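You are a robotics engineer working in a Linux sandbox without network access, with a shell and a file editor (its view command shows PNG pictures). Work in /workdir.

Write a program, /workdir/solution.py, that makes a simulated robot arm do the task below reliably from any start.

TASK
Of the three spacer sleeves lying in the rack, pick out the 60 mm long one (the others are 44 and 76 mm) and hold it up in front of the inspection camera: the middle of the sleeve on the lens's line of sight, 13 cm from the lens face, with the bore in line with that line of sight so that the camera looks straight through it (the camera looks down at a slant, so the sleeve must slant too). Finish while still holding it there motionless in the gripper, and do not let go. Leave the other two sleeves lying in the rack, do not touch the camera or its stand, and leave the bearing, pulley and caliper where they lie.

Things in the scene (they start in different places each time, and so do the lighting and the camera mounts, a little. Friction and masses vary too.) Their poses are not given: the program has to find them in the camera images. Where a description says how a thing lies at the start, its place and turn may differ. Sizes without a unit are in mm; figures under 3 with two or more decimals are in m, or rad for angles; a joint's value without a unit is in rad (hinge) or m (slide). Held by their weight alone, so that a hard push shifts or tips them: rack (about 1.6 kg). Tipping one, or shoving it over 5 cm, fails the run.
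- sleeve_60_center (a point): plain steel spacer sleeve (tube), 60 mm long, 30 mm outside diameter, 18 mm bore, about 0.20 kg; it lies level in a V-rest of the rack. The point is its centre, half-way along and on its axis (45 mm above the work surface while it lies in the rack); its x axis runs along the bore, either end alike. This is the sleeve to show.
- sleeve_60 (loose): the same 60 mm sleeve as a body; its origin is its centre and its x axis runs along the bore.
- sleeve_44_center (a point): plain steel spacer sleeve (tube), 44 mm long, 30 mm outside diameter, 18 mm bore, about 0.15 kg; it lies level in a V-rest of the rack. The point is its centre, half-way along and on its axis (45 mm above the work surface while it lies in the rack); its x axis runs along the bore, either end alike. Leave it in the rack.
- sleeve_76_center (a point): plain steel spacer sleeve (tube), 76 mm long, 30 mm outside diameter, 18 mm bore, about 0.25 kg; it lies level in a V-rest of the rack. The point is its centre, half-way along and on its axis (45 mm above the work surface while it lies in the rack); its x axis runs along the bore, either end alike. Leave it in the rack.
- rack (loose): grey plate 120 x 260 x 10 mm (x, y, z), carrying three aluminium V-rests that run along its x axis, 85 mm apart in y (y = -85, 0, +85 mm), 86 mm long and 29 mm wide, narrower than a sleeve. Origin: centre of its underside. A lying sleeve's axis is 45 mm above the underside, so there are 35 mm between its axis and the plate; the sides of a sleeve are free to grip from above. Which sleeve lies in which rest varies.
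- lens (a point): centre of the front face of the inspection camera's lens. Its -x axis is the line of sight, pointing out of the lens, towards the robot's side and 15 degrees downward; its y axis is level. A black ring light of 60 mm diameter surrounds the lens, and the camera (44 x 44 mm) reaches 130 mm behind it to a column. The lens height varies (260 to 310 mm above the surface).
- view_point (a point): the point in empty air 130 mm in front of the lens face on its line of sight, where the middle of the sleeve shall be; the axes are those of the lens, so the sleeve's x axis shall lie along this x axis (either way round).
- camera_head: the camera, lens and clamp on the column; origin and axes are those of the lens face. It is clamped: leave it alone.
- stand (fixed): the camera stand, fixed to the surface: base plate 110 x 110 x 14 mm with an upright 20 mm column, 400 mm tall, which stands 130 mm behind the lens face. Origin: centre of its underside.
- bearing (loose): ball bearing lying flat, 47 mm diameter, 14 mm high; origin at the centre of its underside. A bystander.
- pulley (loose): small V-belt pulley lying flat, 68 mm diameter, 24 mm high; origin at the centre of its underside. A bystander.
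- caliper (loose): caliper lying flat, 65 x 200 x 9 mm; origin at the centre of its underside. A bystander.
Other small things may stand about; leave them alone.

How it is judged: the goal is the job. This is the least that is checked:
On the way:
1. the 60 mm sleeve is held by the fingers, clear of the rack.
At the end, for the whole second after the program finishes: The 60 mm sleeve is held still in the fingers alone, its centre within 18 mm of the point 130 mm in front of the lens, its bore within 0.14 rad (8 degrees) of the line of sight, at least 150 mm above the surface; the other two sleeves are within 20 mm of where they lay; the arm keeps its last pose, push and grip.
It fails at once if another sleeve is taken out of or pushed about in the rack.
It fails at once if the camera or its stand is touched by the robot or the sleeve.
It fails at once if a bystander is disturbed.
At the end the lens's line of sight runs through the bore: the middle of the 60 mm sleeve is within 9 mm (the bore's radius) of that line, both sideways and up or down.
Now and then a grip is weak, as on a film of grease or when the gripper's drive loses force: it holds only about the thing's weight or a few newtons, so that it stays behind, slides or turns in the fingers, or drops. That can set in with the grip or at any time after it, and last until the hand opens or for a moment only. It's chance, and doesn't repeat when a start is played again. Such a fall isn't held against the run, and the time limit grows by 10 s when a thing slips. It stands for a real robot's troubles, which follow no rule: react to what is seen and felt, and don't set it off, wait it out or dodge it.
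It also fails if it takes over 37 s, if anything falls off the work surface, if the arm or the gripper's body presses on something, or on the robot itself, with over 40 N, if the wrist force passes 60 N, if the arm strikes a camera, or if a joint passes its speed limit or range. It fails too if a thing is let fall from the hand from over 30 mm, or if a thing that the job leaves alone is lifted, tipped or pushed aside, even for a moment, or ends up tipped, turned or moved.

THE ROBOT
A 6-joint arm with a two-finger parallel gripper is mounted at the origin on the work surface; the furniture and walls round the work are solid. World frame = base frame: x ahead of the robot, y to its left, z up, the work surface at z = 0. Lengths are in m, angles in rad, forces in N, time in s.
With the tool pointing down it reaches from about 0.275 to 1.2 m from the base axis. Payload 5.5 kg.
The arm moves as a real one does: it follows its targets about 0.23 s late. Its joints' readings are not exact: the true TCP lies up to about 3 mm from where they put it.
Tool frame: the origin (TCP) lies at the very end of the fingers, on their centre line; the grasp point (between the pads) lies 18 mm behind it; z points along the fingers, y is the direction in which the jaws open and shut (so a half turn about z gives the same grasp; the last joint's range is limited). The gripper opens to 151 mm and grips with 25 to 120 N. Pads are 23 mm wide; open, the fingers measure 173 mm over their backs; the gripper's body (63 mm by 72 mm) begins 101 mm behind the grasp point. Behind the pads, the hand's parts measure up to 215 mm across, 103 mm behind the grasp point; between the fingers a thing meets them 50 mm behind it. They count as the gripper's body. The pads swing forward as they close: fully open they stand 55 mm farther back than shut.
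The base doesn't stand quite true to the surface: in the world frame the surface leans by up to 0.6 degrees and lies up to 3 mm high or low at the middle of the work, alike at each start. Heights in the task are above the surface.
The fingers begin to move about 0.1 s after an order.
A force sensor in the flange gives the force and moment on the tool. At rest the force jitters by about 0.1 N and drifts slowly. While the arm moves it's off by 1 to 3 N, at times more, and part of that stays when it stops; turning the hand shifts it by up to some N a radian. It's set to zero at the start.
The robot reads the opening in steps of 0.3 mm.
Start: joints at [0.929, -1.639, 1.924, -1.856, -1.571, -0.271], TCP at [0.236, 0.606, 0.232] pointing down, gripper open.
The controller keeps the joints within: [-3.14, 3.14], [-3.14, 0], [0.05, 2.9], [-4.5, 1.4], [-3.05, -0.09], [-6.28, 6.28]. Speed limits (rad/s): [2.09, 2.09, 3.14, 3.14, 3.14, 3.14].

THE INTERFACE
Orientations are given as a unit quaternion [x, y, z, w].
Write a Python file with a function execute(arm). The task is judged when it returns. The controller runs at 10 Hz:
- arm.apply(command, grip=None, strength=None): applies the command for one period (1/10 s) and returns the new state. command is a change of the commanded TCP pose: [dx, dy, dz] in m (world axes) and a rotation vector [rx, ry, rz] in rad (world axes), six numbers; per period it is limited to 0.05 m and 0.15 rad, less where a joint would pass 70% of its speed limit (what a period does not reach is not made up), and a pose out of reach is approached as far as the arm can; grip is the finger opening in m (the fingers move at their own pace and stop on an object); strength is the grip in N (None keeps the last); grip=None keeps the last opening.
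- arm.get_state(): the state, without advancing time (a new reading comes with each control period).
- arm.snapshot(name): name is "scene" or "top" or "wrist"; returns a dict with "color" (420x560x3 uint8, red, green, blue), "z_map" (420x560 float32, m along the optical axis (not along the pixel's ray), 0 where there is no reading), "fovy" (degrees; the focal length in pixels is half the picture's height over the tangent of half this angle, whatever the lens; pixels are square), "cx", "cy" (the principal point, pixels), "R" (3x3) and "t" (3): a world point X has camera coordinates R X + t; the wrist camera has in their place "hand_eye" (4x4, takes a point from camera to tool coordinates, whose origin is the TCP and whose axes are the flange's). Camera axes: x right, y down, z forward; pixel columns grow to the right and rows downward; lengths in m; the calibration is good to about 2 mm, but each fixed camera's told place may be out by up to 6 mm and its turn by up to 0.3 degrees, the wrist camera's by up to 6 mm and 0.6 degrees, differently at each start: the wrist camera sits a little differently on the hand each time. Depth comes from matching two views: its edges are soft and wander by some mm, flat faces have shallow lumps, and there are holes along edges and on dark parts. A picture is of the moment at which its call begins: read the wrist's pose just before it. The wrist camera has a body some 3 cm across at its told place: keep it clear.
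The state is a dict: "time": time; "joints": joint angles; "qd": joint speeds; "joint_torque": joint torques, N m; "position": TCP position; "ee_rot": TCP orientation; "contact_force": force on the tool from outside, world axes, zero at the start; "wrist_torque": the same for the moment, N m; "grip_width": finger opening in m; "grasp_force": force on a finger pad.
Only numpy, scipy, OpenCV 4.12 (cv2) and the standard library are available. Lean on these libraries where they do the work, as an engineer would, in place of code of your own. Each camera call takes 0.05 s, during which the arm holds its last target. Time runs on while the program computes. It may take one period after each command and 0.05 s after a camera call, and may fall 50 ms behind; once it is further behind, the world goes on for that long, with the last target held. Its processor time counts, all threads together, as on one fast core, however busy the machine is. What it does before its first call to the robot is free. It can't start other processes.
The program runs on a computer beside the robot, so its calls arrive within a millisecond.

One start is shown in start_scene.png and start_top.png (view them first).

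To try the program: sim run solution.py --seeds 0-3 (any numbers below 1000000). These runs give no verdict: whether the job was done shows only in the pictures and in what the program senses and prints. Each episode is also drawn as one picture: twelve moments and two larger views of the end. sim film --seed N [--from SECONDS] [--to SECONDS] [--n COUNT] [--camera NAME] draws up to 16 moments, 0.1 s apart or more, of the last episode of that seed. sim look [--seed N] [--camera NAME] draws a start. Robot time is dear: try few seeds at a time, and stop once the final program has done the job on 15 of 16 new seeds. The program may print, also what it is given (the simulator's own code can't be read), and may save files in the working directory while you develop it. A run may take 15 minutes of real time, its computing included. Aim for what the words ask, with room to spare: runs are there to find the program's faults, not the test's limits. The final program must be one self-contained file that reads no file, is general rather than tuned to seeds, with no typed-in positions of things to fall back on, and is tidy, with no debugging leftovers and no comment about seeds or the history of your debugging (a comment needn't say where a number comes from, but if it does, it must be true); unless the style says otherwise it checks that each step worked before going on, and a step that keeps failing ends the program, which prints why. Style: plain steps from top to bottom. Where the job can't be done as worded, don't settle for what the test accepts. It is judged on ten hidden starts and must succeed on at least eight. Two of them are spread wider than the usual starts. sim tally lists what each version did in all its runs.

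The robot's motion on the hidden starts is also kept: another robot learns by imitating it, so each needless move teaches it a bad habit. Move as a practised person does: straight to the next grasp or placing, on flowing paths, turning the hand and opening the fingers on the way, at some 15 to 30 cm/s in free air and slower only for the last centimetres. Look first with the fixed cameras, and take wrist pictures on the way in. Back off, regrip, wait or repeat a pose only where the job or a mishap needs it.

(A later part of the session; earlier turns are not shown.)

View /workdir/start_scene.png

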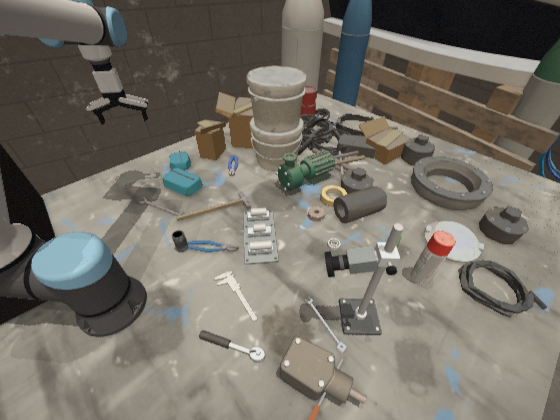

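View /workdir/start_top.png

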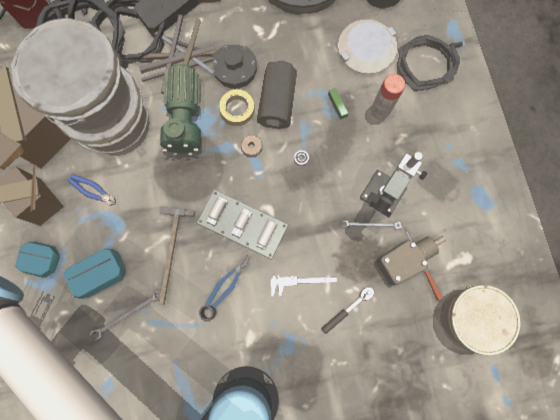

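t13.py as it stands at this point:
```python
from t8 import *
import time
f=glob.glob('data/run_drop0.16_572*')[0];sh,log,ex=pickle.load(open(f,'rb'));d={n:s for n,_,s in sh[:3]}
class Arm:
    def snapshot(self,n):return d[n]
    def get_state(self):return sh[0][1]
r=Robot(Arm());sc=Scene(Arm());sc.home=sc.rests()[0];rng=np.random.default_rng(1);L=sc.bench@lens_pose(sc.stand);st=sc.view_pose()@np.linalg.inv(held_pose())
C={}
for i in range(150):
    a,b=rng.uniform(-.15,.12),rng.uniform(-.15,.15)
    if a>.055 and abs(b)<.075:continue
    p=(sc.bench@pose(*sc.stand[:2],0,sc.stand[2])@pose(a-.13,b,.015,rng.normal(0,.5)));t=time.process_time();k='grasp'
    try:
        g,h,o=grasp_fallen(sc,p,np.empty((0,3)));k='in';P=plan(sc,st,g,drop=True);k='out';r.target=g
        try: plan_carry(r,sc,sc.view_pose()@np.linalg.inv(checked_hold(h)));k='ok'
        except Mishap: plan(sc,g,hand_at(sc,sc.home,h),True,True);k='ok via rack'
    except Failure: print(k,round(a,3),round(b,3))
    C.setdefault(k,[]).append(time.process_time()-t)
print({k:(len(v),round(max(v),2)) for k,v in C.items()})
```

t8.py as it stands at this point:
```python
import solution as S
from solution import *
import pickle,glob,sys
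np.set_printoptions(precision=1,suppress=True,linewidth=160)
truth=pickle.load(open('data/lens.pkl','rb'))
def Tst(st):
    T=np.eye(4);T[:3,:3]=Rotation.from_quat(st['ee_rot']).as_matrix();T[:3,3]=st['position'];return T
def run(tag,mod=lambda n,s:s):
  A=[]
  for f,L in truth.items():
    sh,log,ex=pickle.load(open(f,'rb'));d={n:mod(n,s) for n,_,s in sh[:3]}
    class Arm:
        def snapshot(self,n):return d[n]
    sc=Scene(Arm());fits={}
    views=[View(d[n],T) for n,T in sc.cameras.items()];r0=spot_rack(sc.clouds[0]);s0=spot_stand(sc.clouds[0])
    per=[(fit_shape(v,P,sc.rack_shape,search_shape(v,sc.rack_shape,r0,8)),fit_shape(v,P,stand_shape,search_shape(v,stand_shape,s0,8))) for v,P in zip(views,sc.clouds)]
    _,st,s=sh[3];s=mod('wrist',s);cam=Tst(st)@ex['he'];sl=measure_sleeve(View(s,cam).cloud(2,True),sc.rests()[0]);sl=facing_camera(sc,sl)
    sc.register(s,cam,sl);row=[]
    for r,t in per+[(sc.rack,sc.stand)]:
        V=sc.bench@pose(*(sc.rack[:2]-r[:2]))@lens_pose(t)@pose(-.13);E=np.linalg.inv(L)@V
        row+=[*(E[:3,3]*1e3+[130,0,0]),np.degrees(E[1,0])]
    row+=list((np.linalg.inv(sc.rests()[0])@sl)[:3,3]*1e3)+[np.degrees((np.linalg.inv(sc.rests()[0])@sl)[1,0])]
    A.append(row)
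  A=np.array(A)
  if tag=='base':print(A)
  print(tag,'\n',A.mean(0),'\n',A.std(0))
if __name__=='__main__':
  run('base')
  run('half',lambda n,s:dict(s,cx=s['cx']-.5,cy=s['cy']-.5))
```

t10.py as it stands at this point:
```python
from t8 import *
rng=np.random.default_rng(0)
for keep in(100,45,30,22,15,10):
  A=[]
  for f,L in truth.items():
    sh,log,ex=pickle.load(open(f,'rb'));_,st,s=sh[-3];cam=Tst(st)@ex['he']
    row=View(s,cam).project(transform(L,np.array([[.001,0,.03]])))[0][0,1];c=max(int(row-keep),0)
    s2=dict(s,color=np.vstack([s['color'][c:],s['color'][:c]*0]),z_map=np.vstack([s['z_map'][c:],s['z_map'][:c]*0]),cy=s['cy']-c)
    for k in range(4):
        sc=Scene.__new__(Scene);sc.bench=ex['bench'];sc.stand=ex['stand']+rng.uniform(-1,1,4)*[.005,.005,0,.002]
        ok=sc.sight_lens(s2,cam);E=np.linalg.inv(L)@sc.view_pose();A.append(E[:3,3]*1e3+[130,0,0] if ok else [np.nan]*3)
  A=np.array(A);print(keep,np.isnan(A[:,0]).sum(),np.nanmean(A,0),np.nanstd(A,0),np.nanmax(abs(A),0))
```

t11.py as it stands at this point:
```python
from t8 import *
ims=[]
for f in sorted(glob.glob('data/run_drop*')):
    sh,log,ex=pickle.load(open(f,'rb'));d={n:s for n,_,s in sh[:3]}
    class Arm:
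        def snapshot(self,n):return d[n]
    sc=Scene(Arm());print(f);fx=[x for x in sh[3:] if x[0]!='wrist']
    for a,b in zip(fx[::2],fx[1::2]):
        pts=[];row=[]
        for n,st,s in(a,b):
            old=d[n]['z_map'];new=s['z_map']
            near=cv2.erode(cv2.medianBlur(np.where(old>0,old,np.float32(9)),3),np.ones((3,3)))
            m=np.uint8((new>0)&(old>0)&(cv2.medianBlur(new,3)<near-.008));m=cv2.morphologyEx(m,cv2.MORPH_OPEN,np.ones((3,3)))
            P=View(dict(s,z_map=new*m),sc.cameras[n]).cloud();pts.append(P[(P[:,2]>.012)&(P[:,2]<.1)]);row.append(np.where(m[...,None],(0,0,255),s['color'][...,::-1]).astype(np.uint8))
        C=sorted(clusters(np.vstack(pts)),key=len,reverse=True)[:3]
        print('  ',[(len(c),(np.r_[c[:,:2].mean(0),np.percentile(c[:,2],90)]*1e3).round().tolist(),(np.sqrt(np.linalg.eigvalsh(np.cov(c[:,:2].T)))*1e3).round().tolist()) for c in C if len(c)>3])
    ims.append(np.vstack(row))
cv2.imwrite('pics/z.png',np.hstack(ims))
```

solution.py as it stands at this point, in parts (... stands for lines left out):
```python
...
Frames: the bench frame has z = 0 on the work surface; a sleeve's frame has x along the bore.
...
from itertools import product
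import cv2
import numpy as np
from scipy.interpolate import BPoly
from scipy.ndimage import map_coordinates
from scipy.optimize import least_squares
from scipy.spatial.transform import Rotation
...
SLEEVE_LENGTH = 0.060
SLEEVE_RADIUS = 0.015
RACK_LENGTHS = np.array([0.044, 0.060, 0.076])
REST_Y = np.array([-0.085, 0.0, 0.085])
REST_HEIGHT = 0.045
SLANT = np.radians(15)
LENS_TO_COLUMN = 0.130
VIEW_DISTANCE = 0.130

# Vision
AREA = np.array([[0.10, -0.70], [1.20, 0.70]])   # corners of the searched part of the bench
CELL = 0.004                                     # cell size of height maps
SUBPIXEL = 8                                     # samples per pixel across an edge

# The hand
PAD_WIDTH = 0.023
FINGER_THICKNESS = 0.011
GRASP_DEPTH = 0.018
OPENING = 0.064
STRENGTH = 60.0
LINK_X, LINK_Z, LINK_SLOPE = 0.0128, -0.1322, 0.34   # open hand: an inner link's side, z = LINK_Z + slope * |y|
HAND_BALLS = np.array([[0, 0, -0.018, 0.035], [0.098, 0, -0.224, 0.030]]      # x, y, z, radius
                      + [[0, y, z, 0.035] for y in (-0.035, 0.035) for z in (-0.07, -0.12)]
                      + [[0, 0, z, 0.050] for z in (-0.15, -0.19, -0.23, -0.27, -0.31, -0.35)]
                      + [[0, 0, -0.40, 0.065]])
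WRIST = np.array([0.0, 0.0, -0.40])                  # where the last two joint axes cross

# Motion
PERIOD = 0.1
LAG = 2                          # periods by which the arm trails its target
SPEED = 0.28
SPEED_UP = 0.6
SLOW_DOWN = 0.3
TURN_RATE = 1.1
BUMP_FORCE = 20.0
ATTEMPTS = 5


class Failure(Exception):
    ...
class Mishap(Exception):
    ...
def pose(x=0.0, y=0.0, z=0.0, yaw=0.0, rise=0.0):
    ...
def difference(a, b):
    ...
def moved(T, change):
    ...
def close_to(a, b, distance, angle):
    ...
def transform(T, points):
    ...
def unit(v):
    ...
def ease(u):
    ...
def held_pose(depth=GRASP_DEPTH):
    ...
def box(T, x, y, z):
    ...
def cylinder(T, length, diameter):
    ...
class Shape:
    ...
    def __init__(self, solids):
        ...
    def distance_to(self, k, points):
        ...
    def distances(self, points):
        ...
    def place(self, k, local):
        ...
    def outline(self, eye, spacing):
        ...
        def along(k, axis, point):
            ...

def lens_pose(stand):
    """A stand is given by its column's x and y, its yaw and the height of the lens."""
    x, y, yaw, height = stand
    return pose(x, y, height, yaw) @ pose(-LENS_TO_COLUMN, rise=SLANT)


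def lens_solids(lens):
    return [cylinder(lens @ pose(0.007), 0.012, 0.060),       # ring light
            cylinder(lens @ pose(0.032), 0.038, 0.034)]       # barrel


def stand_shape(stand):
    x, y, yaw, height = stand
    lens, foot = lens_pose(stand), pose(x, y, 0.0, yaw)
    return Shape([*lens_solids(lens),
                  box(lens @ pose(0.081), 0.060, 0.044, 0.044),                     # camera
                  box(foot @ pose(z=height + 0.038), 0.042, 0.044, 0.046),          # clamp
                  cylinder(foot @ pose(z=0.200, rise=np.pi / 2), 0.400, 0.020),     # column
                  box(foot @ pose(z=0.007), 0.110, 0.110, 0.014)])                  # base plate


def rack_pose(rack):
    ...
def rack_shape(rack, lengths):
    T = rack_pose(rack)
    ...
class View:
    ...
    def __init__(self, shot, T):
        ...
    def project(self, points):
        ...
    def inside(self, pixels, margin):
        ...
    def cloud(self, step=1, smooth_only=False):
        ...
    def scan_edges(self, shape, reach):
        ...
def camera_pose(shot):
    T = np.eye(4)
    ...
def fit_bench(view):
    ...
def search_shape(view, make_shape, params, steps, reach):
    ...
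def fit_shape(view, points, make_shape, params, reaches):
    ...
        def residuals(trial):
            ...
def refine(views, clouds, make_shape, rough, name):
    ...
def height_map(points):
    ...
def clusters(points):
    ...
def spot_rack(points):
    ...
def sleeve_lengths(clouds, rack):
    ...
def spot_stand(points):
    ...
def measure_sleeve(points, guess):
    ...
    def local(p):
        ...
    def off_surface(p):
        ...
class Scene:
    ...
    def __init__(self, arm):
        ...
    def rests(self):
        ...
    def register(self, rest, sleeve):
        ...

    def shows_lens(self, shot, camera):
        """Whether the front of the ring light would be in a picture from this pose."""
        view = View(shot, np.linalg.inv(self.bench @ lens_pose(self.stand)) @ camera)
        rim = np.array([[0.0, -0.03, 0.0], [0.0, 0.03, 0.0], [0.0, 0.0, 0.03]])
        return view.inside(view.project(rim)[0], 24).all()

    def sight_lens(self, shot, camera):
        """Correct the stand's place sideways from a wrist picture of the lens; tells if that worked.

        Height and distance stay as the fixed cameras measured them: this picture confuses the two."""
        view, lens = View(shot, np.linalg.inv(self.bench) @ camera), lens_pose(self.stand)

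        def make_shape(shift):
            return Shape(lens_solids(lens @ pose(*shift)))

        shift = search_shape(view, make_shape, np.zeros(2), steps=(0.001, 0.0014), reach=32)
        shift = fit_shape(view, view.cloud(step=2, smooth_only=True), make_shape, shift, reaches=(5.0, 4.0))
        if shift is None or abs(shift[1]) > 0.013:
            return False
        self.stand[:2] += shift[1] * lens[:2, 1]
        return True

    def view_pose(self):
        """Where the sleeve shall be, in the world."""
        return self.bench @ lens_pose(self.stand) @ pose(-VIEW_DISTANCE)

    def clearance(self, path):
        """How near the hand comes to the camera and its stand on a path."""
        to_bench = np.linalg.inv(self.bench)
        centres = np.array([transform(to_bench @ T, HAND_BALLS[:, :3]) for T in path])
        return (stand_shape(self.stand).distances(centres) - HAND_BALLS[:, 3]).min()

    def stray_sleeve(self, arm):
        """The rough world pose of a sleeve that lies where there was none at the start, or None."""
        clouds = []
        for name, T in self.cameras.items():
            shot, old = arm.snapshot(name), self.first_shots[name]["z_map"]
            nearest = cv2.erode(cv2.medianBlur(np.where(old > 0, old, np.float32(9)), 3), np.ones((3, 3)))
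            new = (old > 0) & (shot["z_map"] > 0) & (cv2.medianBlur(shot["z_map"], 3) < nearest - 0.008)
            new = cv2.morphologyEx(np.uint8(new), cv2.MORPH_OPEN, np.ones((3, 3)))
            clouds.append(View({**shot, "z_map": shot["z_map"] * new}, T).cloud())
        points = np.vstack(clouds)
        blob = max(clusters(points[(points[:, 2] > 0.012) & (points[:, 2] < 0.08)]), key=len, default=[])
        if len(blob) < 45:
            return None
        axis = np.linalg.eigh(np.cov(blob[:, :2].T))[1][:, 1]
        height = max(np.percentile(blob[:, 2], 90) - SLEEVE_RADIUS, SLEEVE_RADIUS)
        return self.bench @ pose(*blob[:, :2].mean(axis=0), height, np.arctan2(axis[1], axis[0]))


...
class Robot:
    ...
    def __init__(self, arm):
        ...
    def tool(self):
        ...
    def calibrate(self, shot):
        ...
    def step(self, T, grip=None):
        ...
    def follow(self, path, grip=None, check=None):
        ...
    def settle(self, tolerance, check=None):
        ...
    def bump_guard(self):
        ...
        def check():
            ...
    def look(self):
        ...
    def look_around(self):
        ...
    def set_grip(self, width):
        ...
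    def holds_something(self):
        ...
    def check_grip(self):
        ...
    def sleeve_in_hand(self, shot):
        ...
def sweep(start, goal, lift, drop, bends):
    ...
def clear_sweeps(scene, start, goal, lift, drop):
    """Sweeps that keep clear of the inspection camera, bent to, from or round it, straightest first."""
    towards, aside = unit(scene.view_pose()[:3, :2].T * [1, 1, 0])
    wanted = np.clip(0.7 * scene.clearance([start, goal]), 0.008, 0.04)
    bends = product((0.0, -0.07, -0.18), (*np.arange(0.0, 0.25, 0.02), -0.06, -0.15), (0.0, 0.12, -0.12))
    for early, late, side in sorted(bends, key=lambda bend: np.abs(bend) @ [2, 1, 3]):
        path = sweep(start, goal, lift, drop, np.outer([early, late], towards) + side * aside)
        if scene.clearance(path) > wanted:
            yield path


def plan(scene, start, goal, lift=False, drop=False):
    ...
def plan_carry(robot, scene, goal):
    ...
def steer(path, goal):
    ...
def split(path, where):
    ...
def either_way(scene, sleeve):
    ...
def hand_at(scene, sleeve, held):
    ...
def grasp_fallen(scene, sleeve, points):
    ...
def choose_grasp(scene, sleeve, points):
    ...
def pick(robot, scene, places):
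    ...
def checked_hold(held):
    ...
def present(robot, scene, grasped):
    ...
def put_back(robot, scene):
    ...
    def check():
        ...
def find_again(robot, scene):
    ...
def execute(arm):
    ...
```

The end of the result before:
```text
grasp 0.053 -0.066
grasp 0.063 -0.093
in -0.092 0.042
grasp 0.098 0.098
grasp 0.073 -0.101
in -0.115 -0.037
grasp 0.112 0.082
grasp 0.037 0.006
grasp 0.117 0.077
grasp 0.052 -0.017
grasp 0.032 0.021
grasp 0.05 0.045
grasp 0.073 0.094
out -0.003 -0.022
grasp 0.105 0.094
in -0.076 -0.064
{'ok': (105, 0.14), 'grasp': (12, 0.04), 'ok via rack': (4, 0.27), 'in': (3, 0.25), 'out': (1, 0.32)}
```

```bash
cd /workdir; python3 - <<'E'
s=open('solution.py').read()
def R(a,b):
    global s
    assert s.count(a)==1,a
    s=s.replace(a,b)
def B(a,b,new):
    global s
    i=s.index(a);j=s.index(b,i);s=s[:i]+new+s[j:]
B("HAND_BALLS =","# Motion",'''HAND_BALLS = np.array([[0, 0, -0.018, 0.035], [0.098, 0, -0.224, 0.030]]      # x, y, z, radius
                      + [[0, y, z, 0.035] for y in (-0.035, 0.035) for z in (-0.07, -0.12)]
                      + [[0, 0, z, 0.050] for z in (-0.15, -0.19, -0.23, -0.27, -0.31, -0.35)])

# The arm's wrist
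WRIST = np.array([0.0, 0.0, -0.40])              # where the last two joint axes cross, tool frame
WRIST_OFFSET = 0.174                             # how far the wrist stands left of the arm's plane
WRIST_BALLS = np.array([[0.0, 0.0], [-0.12, 0.0], [-0.12, -0.14]])    # ahead and left of WRIST
WRIST_RADIUS = 0.065

''')
B("    def clearance","    def stray_sleeve",'''    def clearance(self, path):
        """How near the hand and the wrist come to the camera and its stand on a path."""
        centres = []
        for T in path:
            x, y, z = transform(T, WRIST)
            heading = np.arctan2(y, x) - np.arcsin(min(WRIST_OFFSET / np.hypot(x, y), 1.0))
            centres.append(np.vstack([transform(T, HAND_BALLS[:, :3]),
                                      transform(pose(x, y, z, heading), WRIST_BALLS)]))
        radii = np.r_[HAND_BALLS[:, 3], [WRIST_RADIUS] * len(WRIST_BALLS)]
        centres = transform(np.linalg.inv(self.bench), np.array(centres))
        return (stand_shape(self.stand).distances(centres) - radii).min()

''')
R("np.array([[0.0, 0.0], [-0.12, 0.0], [-0.12, -0.14]])    # ahead and left of WRIST","np.array([[0, 0, 0], [-0.12, 0, 0], [-0.12, -0.14, 0]])     # ahead, left and up from WRIST")
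open('solution.py','w').write(s)
E
cat >> t13.py <<'E'
    
rng=np.random.default_rng(1)
for i in range(150):
    a,b=rng.uniform(-.15,.12),rng.uniform(-.15,.15)
    if a>.055 and abs(b)<.075:continue
    p=(sc.bench@pose(*sc.stand[:2],0,sc.stand[2])@pose(a-.13,b,.015,rng.normal(0,.5)))
    if round(a,3) in(-.092,-.115):
        g,h,o=grasp_fallen(sc,p,np.empty((0,3)));print(g.round(2),difference(st,g)*100,sc.clearance([g]));P=sweep(st,g,False,True,np.outer([-.18,-.15],[.83,-.55,0]));print(np.array([sc.clearance([T]) for T in P])*1e3)
E
OMP_NUM_THREADS=1 python3 t13.py
```

```text
grasp 0.053 -0.066
grasp 0.063 -0.093
in -0.092 0.042
grasp 0.098 0.098
grasp 0.073 -0.101
in -0.115 -0.037
grasp 0.112 0.082
grasp 0.037 0.006
grasp 0.117 0.077
grasp 0.052 -0.017
grasp 0.032 0.021
grasp 0.05 0.045
grasp 0.073 0.094
out -0.003 -0.022
grasp 0.105 0.094
in -0.076 -0.064
{'ok': (105, 0.25), 'grasp': (12, 0.05), 'ok via rack': (4, 0.52), 'in': (3, 0.33), 'out': (1, 0.45)}
[[ 1.  -0.2 -0.   0.5]
 [-0.2 -1.   0.  -0.1]
 [-0.  -0.  -1.  -0. ]
 [ 0.   0.   0.   1. ]] [  4.6   1.9 -20.9  10.4  24.2  37.8] 0.026684232115488253
[101.5 112.3 128.6 150.6 174.4 180.6 164.8 135.9 109.3  85.5  63.1  44.   30.   21.6  18.4  18.6  20.7  23.3  25.5  26.7]
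[[ 0.6 -0.8 -0.   0.5]
 [-0.8 -0.6  0.  -0.2]
 [-0.   0.  -1.  -0. ]
 [ 0.   0.   0.   1. ]] [ -1.7  -3.4 -20.9  18.1  19.  -35.6] 0.027522487372224083
[101.6 112.5 128.9 151.  176.9 190.1 179.4 152.7 124.9 100.2  76.9  56.2  39.6  27.5  19.5  18.8  21.4  24.2  26.3  27.5]
```

```bash
cd /workdir; sed -i 's/np.clip(0.7 \* scene.clearance/np.clip(0.55 * scene.clearance/' solution.py; mv data/run_* old/; python3 mkdev.py drop0.16; sim run dev.py --seeds 18-21
```

```text
seed 18: ran (18.5 s, 0.3 s of it while the program computed)
  peaks (forces smoothed over 0.04 s; joint_speed as a share of its limit): {'wrist_N': 12.3, 'joint_speed': 0.38}
  printed:
    t 0.45 rack [481.7  69.7 -27.5] [60. 76. 44.] view [ 382.7 -276.2  254.9  -31.9   14.7]
    shift [-1.2 -3.   0.8]
    t 5.1 in hand [  1.6   0.2 -17.9   0.2   0.1] 60.6 26.8
    Mishap: the sleeve is not between the pads.
    t 8.4 found [ 453.3 -222.6   13.8  132.7    0.3]
    fallen [ 453.3 -222.6   13.8  132.7    0.3] tool [ 453.3 -222.5    1.8  132.7    0.3] [ -0.2   0.3 -57. ] held [  0.   0. -12.   0.   0.] 0.064
    fallen [ 451.5 -215.8   14.9  134.3   -0.7] tool [ 453.  -217.3    4.1  134.3  -11. ] [  7.6  -7.8 -56. ] held [  0.    0.  -11.    0.  -10.3] 0.064
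    t 13.65 in hand [  1.5  -0.  -10.6  -0.2 -11. ] 61.0 25.9
    t 16.4 in hand [  1.7   0.2 -10.7  -0.2 -11. ] 61.0 25.9
    lens True [ 0. -1. -0.] 0.044
    t 17.15 in hand [  1.8   0.1 -10.7  -0.  -11.1] 61.0 25.9
    The 60 mm sleeve is held on the line of sight.
    end t 17.2
    file 481_69
seed 19: ran (23.5 s, 0.3 s of it while the program computed)
  peaks (forces smoothed over 0.04 s; joint_speed as a share of its limit): {'wrist_N': 37.29, 'joint_speed': 0.32}
  printed:
    t 0.4 rack [572.8 -22.8 -18.9] [44. 76. 60.] view [ 467.8 -152.9  226.1  -33.7   14.7]
    shift [-2.  -7.2  3.6]
    t 5.05 in hand [  1.2  -0.1 -18.3   0.2  -0. ] 60.7 26.8
    Mishap: the sleeve is not between the pads.
    t 7.85 found [784.4 137.6  15.9 152.3   0.3]
    fallen [784.4 137.6  15.9 152.3   0.3] tool [784.3 137.6   1.8 -27.7  -0.3] [ -0.3   0.2 -57. ] held [  0.    0.  -14.1   0.    0. ] 0.064
    fallen [787.1 141.7  14.2 140.3   0.3] tool [793.3 136.6   4.  -39.7 -10.6] [ -8.1   6.7 -56. ] held [ -9.8   0.   -8.6   0.  -10.3] 0.064
    Mishap: the hand bumped into something.
    t 10.5 in hand [-14.3   0.7  25.4  -0.8  -9.8] 10.6 64.0
    While putting it back: the hand bumped into something.
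    t 13.3 found [782.9 136.2  13.8 145.9   0.3]
    fallen [782.9 136.2  13.8 145.9   0.3] tool [782.8 136.3   1.8 -34.1  -0.3] [ -0.3   0.2 -57. ] held [  0.   0. -12.   0.   0.] 0.064
    fallen [786.8 141.3  15.  138.8  -0.4] tool [792.  136.7   6.3 -41.2 -19.6] [-14.5  12.6 -53.7] held [ -9.4   0.   -5.9   0.  -20.1] 0.064
    Mishap: the sleeve sits badly in the fingers.
    t 15.5 in hand [ -9.7   0.2  -5.5  -0.2 -19.8] 61.4 25.9
    t 18.15 found [598.6  50.3  44.5 -18.9  -0.3]
    t 20.15 in hand [ -1.7  -0.1 -16.7   0.8  -0.3] 60.7 26.5
    t 21.3 in hand [ -1.6   0.  -16.6   0.6  -0.3] 60.7 26.5
    lens True [ 0.  11.3 -0. ] 0.029
    t 22.15 in hand [ -1.5  -0.1 -16.7   1.2  -0.2] 60.7 26.5
    The 60 mm sleeve is held on the line of sight.
    end t 22.2
    file 572_22
seed 20: ran (22.5 s, 0.25 s of it while the program computed)
  peaks (forces smoothed over 0.04 s; joint_speed as a share of its limit): {'wrist_N': 15.28, 'joint_speed': 0.46}
  printed:
    t 0.4 rack [607.2 -68.   -3.2] [76. 44. 60.] view [ 428.7 -223.7  261.2  -23.9   14.8]
    shift [-3.8  6.1 -5. ]
    t 5.15 in hand [  2.6   0.1 -18.1  -0.5   0.5] 60.6 26.8
    Mishap: the sleeve is not between the pads.
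    t 9.35 found [ 443.9   40.1   14.8 -155.3    0.2]
    fallen [ 443.9   40.1   14.8 -155.3    0.2] tool [443.8  40.1   2.8  24.7  -0.2] [ -0.2  -0.  -57. ] held [  0.   0. -12.   0.   0.] 0.064
    fallen [ 443.7   45.2   15.2 -158.1    0.1] tool [ 444.1   44.2    4.9 -158.1    0.1] [  2.   -5.3 -56.7] held [  0.    0.  -10.4   0.    0. ] 0.064
    t 15.4 in hand [-1.4 -0.  -9.5 -0.9  0.3] 61.1 25.9
    t 17.75 in hand [-1.   0.  -9.6 -0.7  0.3] 61.1 25.9
    lens True [-0.   2.3  0. ] 0.034
    Stopped: the arm cannot reach its target.
    end t 21.2
    file 607_68
seed 21: ran (9.02 s, 0.12 s of it while the program computed)
  peaks (forces smoothed over 0.04 s; joint_speed as a share of its limit): {'wrist_N': 5.51, 'joint_speed': 0.29}
  printed:
    t 0.27 rack [622.6 -43.3 -43.7] [76. 60. 44.] view [ 484.8 -153.2  264.2  -24.9   14.8]
    shift [-3.7 -6.6 -6.4]
    t 5.22 in hand [  1.1   0.5 -18.4   0.2   0.2] 61.2 26.8
    Mishap: the sleeve is not between the pads.
    t 7.62 found [ 632.5 -308.2   13.9  142.3    0.2]
    Stopped: the hand has no room where the sleeve has fallen.
    end t 7.72
    file 622_43
seed 18 drawn, picture: /workdir/pics/film_45_18.png
seed 19 drawn, picture: /workdir/pics/film_45_19.png
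seed 20 drawn, picture: /workdir/pics/film_45_20.png
seed 21 drawn, picture: /workdir/pics/film_45_21.png
4 run
```

```bash
cd /workdir; cat > j.py <<'E'
import pickle,numpy as np,cv2
np.set_printoptions(precision=2,suppress=True,linewidth=160)
sh,log,ex=pickle.load(open('data/run_drop0.16_607_68.pkl','rb'))
for st,c,g in log[95::4]:print(round(st['time'],1),st['position'],st['joints'])
sh,log,ex=pickle.load(open('data/run_drop0.16_572_22.pkl','rb'))
for st,c,g in log:
    if 9.7<st['time']<11.5:print(round(st['time'],1),st['position']*1e3,st['contact_force'],st['grasp_force'],st['grip_width'])
w=[s['color'][...,::-1] for n,st,s in sh if n=='wrist' and st['time']>9]
w+=[w[0]*0]*9;cv2.imwrite('pics/z.png',np.vstack([np.hstack(w[i:i+3]) for i in(0,3,6)]))
print([round(st['time'],1) for n,st,s in sh if n=='wrist' and st['time']>9])
E
python3 j.py
```

View /workdir/pics/z.png

```text
11.3 [0.45 0.03 0.13] [-0.3  -1.94  2.34 -1.95 -1.59 -1.22]
11.7 [0.45 0.04 0.13] [-0.27 -1.93  2.33 -1.95 -1.61 -1.63]
12.1 [0.45 0.04 0.13] [-0.25 -1.93  2.34 -1.97 -1.63 -2.03]
12.5 [0.45 0.04 0.12] [-0.23 -1.93  2.35 -1.99 -1.65 -2.45]
12.9 [0.44 0.04 0.12] [-0.22 -1.93  2.37 -2.02 -1.66 -2.87]
13.3 [0.44 0.05 0.11] [-0.21 -1.94  2.4  -2.06 -1.66 -3.3 ]
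13.7 [0.44 0.05 0.08] [-0.21 -1.92  2.45 -2.15 -1.65 -3.68]
14.1 [0.44 0.05 0.02] [-0.22 -1.84  2.52 -2.3  -1.65 -3.74]
14.5 [0.44 0.04 0.01] [-0.22 -1.81  2.54 -2.35 -1.65 -3.75]
14.9 [0.44 0.04 0.01] [-0.22 -1.81  2.54 -2.36 -1.65 -3.75]
15.3 [0.44 0.05 0.02] [-0.22 -1.84  2.52 -2.3  -1.65 -3.75]
15.8 [0.45 0.04 0.1 ] [-0.22 -1.94  2.42 -2.11 -1.67 -3.93]
16.1 [0.47 0.01 0.15] [-0.25 -1.98  2.36 -2.06 -1.69 -4.38]
16.6 [ 0.48 -0.03  0.18] [-0.32 -2.01  2.33 -2.06 -1.69 -4.88]
16.9 [ 0.49 -0.06  0.2 ] [-0.42 -2.03  2.32 -2.07 -1.65 -5.42]
17.4 [ 0.5  -0.11  0.22] [-0.56 -2.06  2.31 -2.07 -1.58 -5.99]
17.8 [ 0.51 -0.12  0.24] [-0.54 -2.03  2.27 -2.06 -1.61 -6.26]
18.2 [ 0.49 -0.13  0.25] [-0.54 -2.07  2.28 -2.04 -1.65 -6.28]
18.6 [ 0.48 -0.13  0.25] [-0.55 -2.08  2.29 -2.04 -1.65 -6.28]
19.0 [ 0.48 -0.13  0.25] [-0.55 -2.08  2.29 -2.04 -1.65 -6.28]
19.4 [ 0.49 -0.12  0.25] [-0.53 -2.08  2.28 -2.04 -1.64 -6.28]
19.8 [ 0.49 -0.11  0.25] [-0.52 -2.08  2.28 -2.04 -1.63 -6.28]
20.2 [ 0.49 -0.11  0.25] [-0.52 -2.08  2.28 -2.04 -1.63 -6.28]
20.6 [ 0.5  -0.1   0.25] [-0.5  -2.07  2.28 -2.04 -1.62 -6.28]
21.0 [ 0.5  -0.1   0.25] [-0.5  -2.07  2.28 -2.04 -1.62 -6.28]
9.8 [772.16 119.58 124.78] [-0.47 -2.48  1.09] 0.0 0.06402000000000001
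9.9 [780.28 122.72 118.89] [ 0.78 -2.12  0.79] 0.0 0.06402000000000001
10.0 [788.34 124.72 108.86] [ 0.86 -1.94 -0.6 ] 0.0 0.06402000000000001
10.1 [794.35 126.32  94.22] [ 0.44 -2.59  1.45] 0.0 0.06402000000000001
10.2 [797.52 128.06  77.47] [ 0.55 -2.89 -0.04] 0.0 0.06402000000000001
10.3 [798.48 129.82  60.86] [ 1.31 -9.96 12.59] 6.52406082561356 0.06402000000000001
10.4 [801.52 129.89  48.62] [ 21.78 -18.31  17.85] 11.31266499600315 0.06402000000000001
10.5 [800.96 130.53  37.81] [ 15.2  -22.03  13.62] 10.612237500026822 0.06402000000000001
10.7 [800.07 129.32  41.36] [ 14.63 -18.96 -31.67] 13.205671675968915 0.06402000000000001
10.8 [800.18 128.42  46.71] [  4.72 -17.44 -15.66] 7.985439107566101 0.06402000000000001
10.8 [800.58 128.35  47.87] [  2.91 -14.11  -7.76] 6.019486892328132 0.06402000000000001
10.9 [800.7  128.31  47.22] [  0.01 -13.47   2.97] 4.8217362246941775 0.06402000000000001
11.1 [800.86 128.3   46.81] [  0.31 -12.4    6.26] 4.247521773213521 0.06402000000000001
11.2 [801.01 128.3   46.48] [  0.92 -10.84   5.36] 3.735022581531666 0.06402000000000001
11.3 [801.07 128.09  47.  ] [ 0.97 -7.18 -2.41] 2.3488158502732404 0.06402000000000001
11.4 [801.49 127.72  49.99] [ 1.33 -2.71 -2.11] 0.3060773079050705 0.06402000000000001
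[9.4, 10.5, 11.1, 13.6, 15.5, 18.1, 18.2, 20.1, 21.3, 22.1]
```

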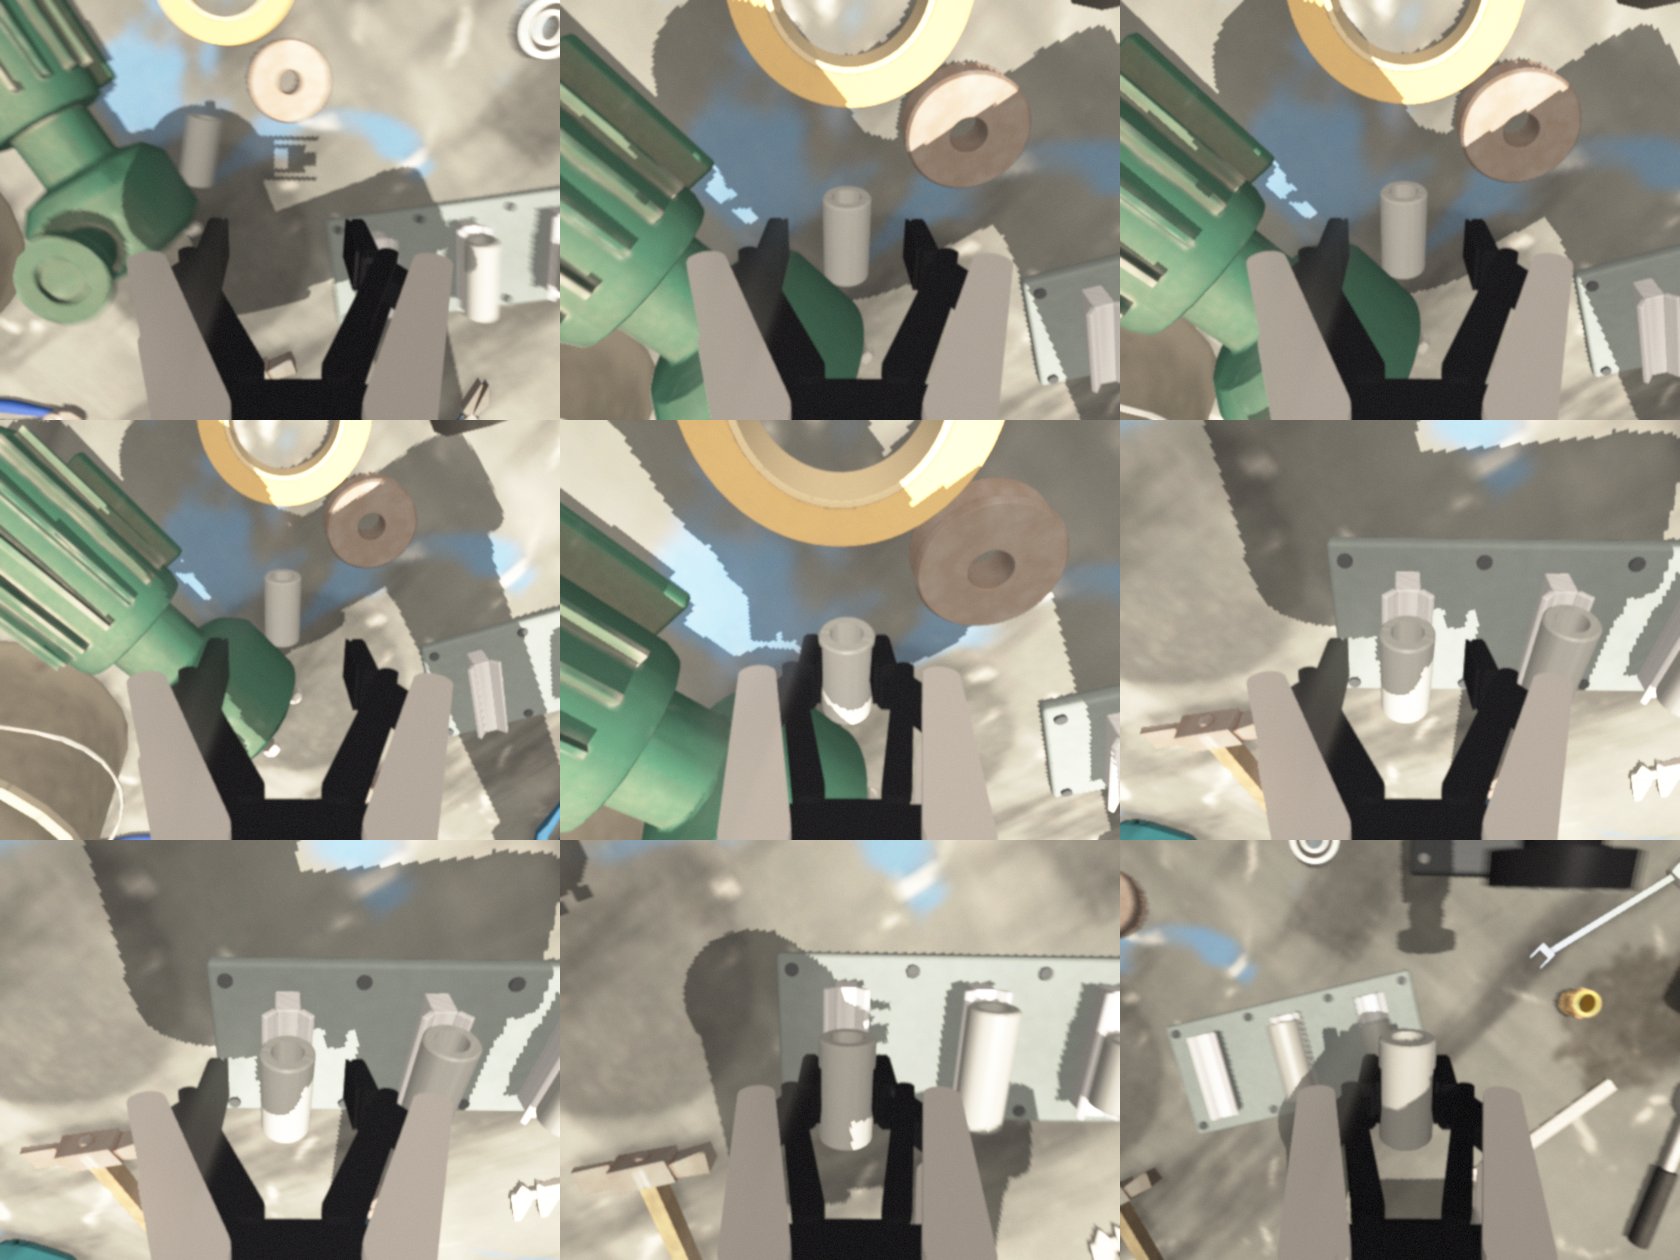

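```bash
cd /workdir; cat > t14.py <<'E'
from t8 import *
sh,log,ex=pickle.load(open('data/run_drop0.16_572_22.pkl','rb'));_,st,s=sh[-2]
ims=[]
for dy in(0,-.0113):
    L=ex['bench']@lens_pose(ex['stand'])@pose(0,dy);v=View(s,Tst(st)@ex['he']);shp=Shape(lens_solids(L))
    k,l,px,ac,c=v.scan_edges(shp,4);im=cv2.resize(np.uint8(255*(s['color'][:90,290:,::-1]/255)**.5),None,fx=5,fy=5,interpolation=cv2.INTER_CUBIC)
    for q in px:cv2.circle(im,tuple(((q-[290,0]+.5)*5).astype(int)),2,(0,0,255),-1)
    ims.append(im)
z=s['z_map'][:90,290:];d=cv2.applyColorMap(np.uint8(np.clip((z-.14)/.08,0,1)*255),cv2.COLORMAP_TURBO);d[z==0]=0
ims.append(cv2.resize(d,None,fx=5,fy=5,interpolation=0));cv2.imwrite('pics/z.png',np.vstack(ims))
E
python3 t14.py
```

View /workdir/pics/z.png

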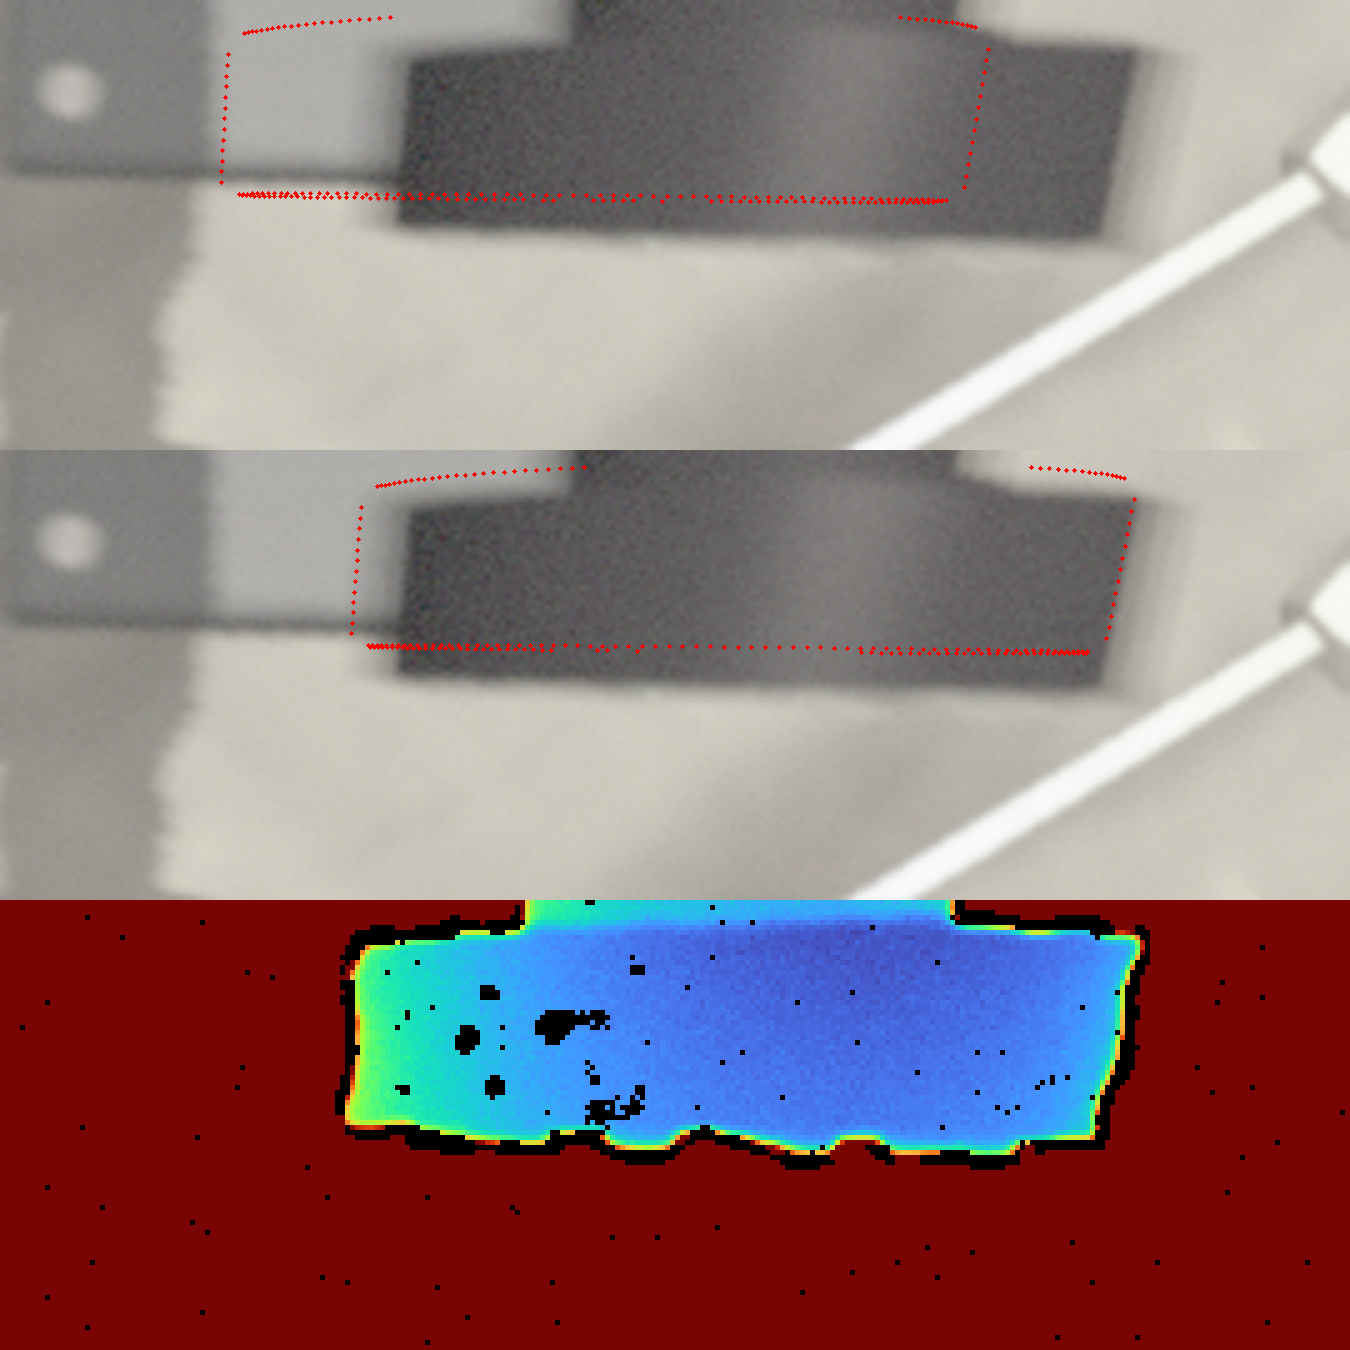

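```bash
cd /workdir; python3 - <<'E'
s=open('solution.py').read()
def R(a,b):
    global s
    assert s.count(a)==1,a
    s=s.replace(a,b)
def B(a,b,new):
    global s
    i=s.index(a);j=s.index(b,i);s=s[:i]+new+s[j:]
B("    def sight_lens","    def view_pose",'''    def sight_lens(self, shot, camera):
        """Put the line of sight through the ring light in a wrist picture; tells whether that worked.

        Only depth is used, as the colour picture is blurred by the hand's motion."""
        lens = lens_pose(self.stand)
        points = View(shot, np.linalg.inv(self.bench @ lens) @ camera).cloud(smooth_only=True)
        arc = points[np.all(np.abs(points - [0.007, 0.0, 0.025]) < [0.015, 0.045, 0.025], axis=1), 1:]

        def off_ring(centre):
            return np.linalg.norm(arc - centre, axis=1) - RING_RADIUS

        centre = np.zeros(2)
        for gate in (0.010, 0.003, 0.0015):
            near = np.abs(off_ring(centre)) < gate
            if near.sum() < 300 or np.ptp(arc[near, 0]) < 1.2 * RING_RADIUS:
                return False
            centre = least_squares(lambda c: off_ring(c)[near], centre, loss="cauchy",
                                   f_scale=0.001, x_scale=0.01).x
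        if np.linalg.norm(centre) > 0.012:
            return False
        self.stand[[0, 1, 3]] += lens[:3, 1:3] @ centre
        return True

''')
R("VIEW_DISTANCE = 0.130\n","RING_RADIUS = 0.030\nVIEW_DISTANCE = 0.130\n")
R("rim = np.array([[0.0, -0.03, 0.0], [0.0, 0.03, 0.0], [0.0, 0.0, 0.03]])","rim = RING_RADIUS * np.array([[0, -1, 0], [0, 1, 0], [0, 0, 1]])")
B("def lens_solids","def stand_shape","")
R("    return Shape([*lens_solids(lens),\n","    return Shape([cylinder(lens @ pose(0.007), 0.012, 2 * RING_RADIUS),             # ring light\n                  cylinder(lens @ pose(0.032), 0.038, 0.034),                       # lens barrel\n")
open('solution.py','w').write(s)
E
cat > t10.py <<'E'
from t8 import *
import time,os
rng=np.random.default_rng(0);A=[]
for f,L in truth.items():
    sh,log,ex=pickle.load(open(f.replace('data','old'),'rb'))
    for _,st,s in sh[4:ex['n']]:
      cam=Tst(st)@ex['he'];B=[]
      for k in range(8):
        sc=Scene.__new__(Scene);sc.bench=ex['bench'];sc.stand=ex['stand']+rng.uniform(-1,1,4)*[.005,.005,0,.004];t=time.process_time()
        if sc.sight_lens(s,cam): E=np.linalg.inv(L)@sc.view_pose();B.append(E[1:3,3]*1e3)
      if B:print(f,round(st['time'],1),len(B),np.mean(B,0),np.std(B,0),View(s,cam).project(transform(L,np.array([[.001,0,.03]])))[0],round(time.process_time()-t,3));A+=B
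print(np.mean(A,0),np.std(A,0))
for f in glob.glob('data/run_drop*'):
    sh,log,ex=pickle.load(open(f,'rb'))
    for _,st,s in sh[-2:]:
      if 'hand_eye' in s:
        sc=Scene.__new__(Scene);sc.bench=ex['bench'];sc.stand=ex['stand'].copy();b=sc.view_pose();print(f,sc.sight_lens(s,Tst(st)@ex['he']),(np.linalg.inv(b)@sc.view_pose())[:3,3]*1e3)
E
OMP_NUM_THREADS=1 python3 t10.py
```

```text
data/run_truth_461_52.pkl 6.3 8 [-0.4 -0.3] [0. 0.] [[458.5   5.2]] 0.028
data/run_truth_479_60.pkl 6.1 8 [-0.5 -0.6] [0. 0.] [[472.8  37.9]] 0.028
data/run_truth_483_28.pkl 6.5 8 [-0.3  0.2] [0. 0.] [[465.1  24.2]] 0.023
data/run_truth_514_23.pkl 6.6 8 [-0.  -0.5] [0. 0.] [[471.6  19.4]] 0.024
data/run_truth_524_98.pkl 6.7 8 [0.1 0.2] [0. 0.] [[465.   26.5]] 0.018
data/run_truth_570_2.pkl 6.5 8 [-0.5 -0.4] [0. 0.] [[438.8  35.9]] 0.021
data/run_truth_617_22.pkl 9.4 8 [-0.4 -0. ] [0. 0.] [[447.   32.7]] 0.017
data/run_truth_629_11.pkl 6.9 8 [0.2 1.1] [0. 0.] [[486.   33.3]] 0.019
[-0.2 -0. ] [0.3 0.5]
data/run_drop0.16_607_68.pkl False [ 0. -0.  0.]
data/run_drop0.16_607_68.pkl False [ 0. -0.  0.]
data/run_drop0.16_481_69.pkl True [0.  0.9 2.8]
data/run_drop0.16_481_69.pkl False [ 0. -0.  0.]
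data/run_drop0.16_572_22.pkl True [  0.  -10.7   1.8]
data/run_drop0.16_572_22.pkl False [ 0. -0. -0.]
```

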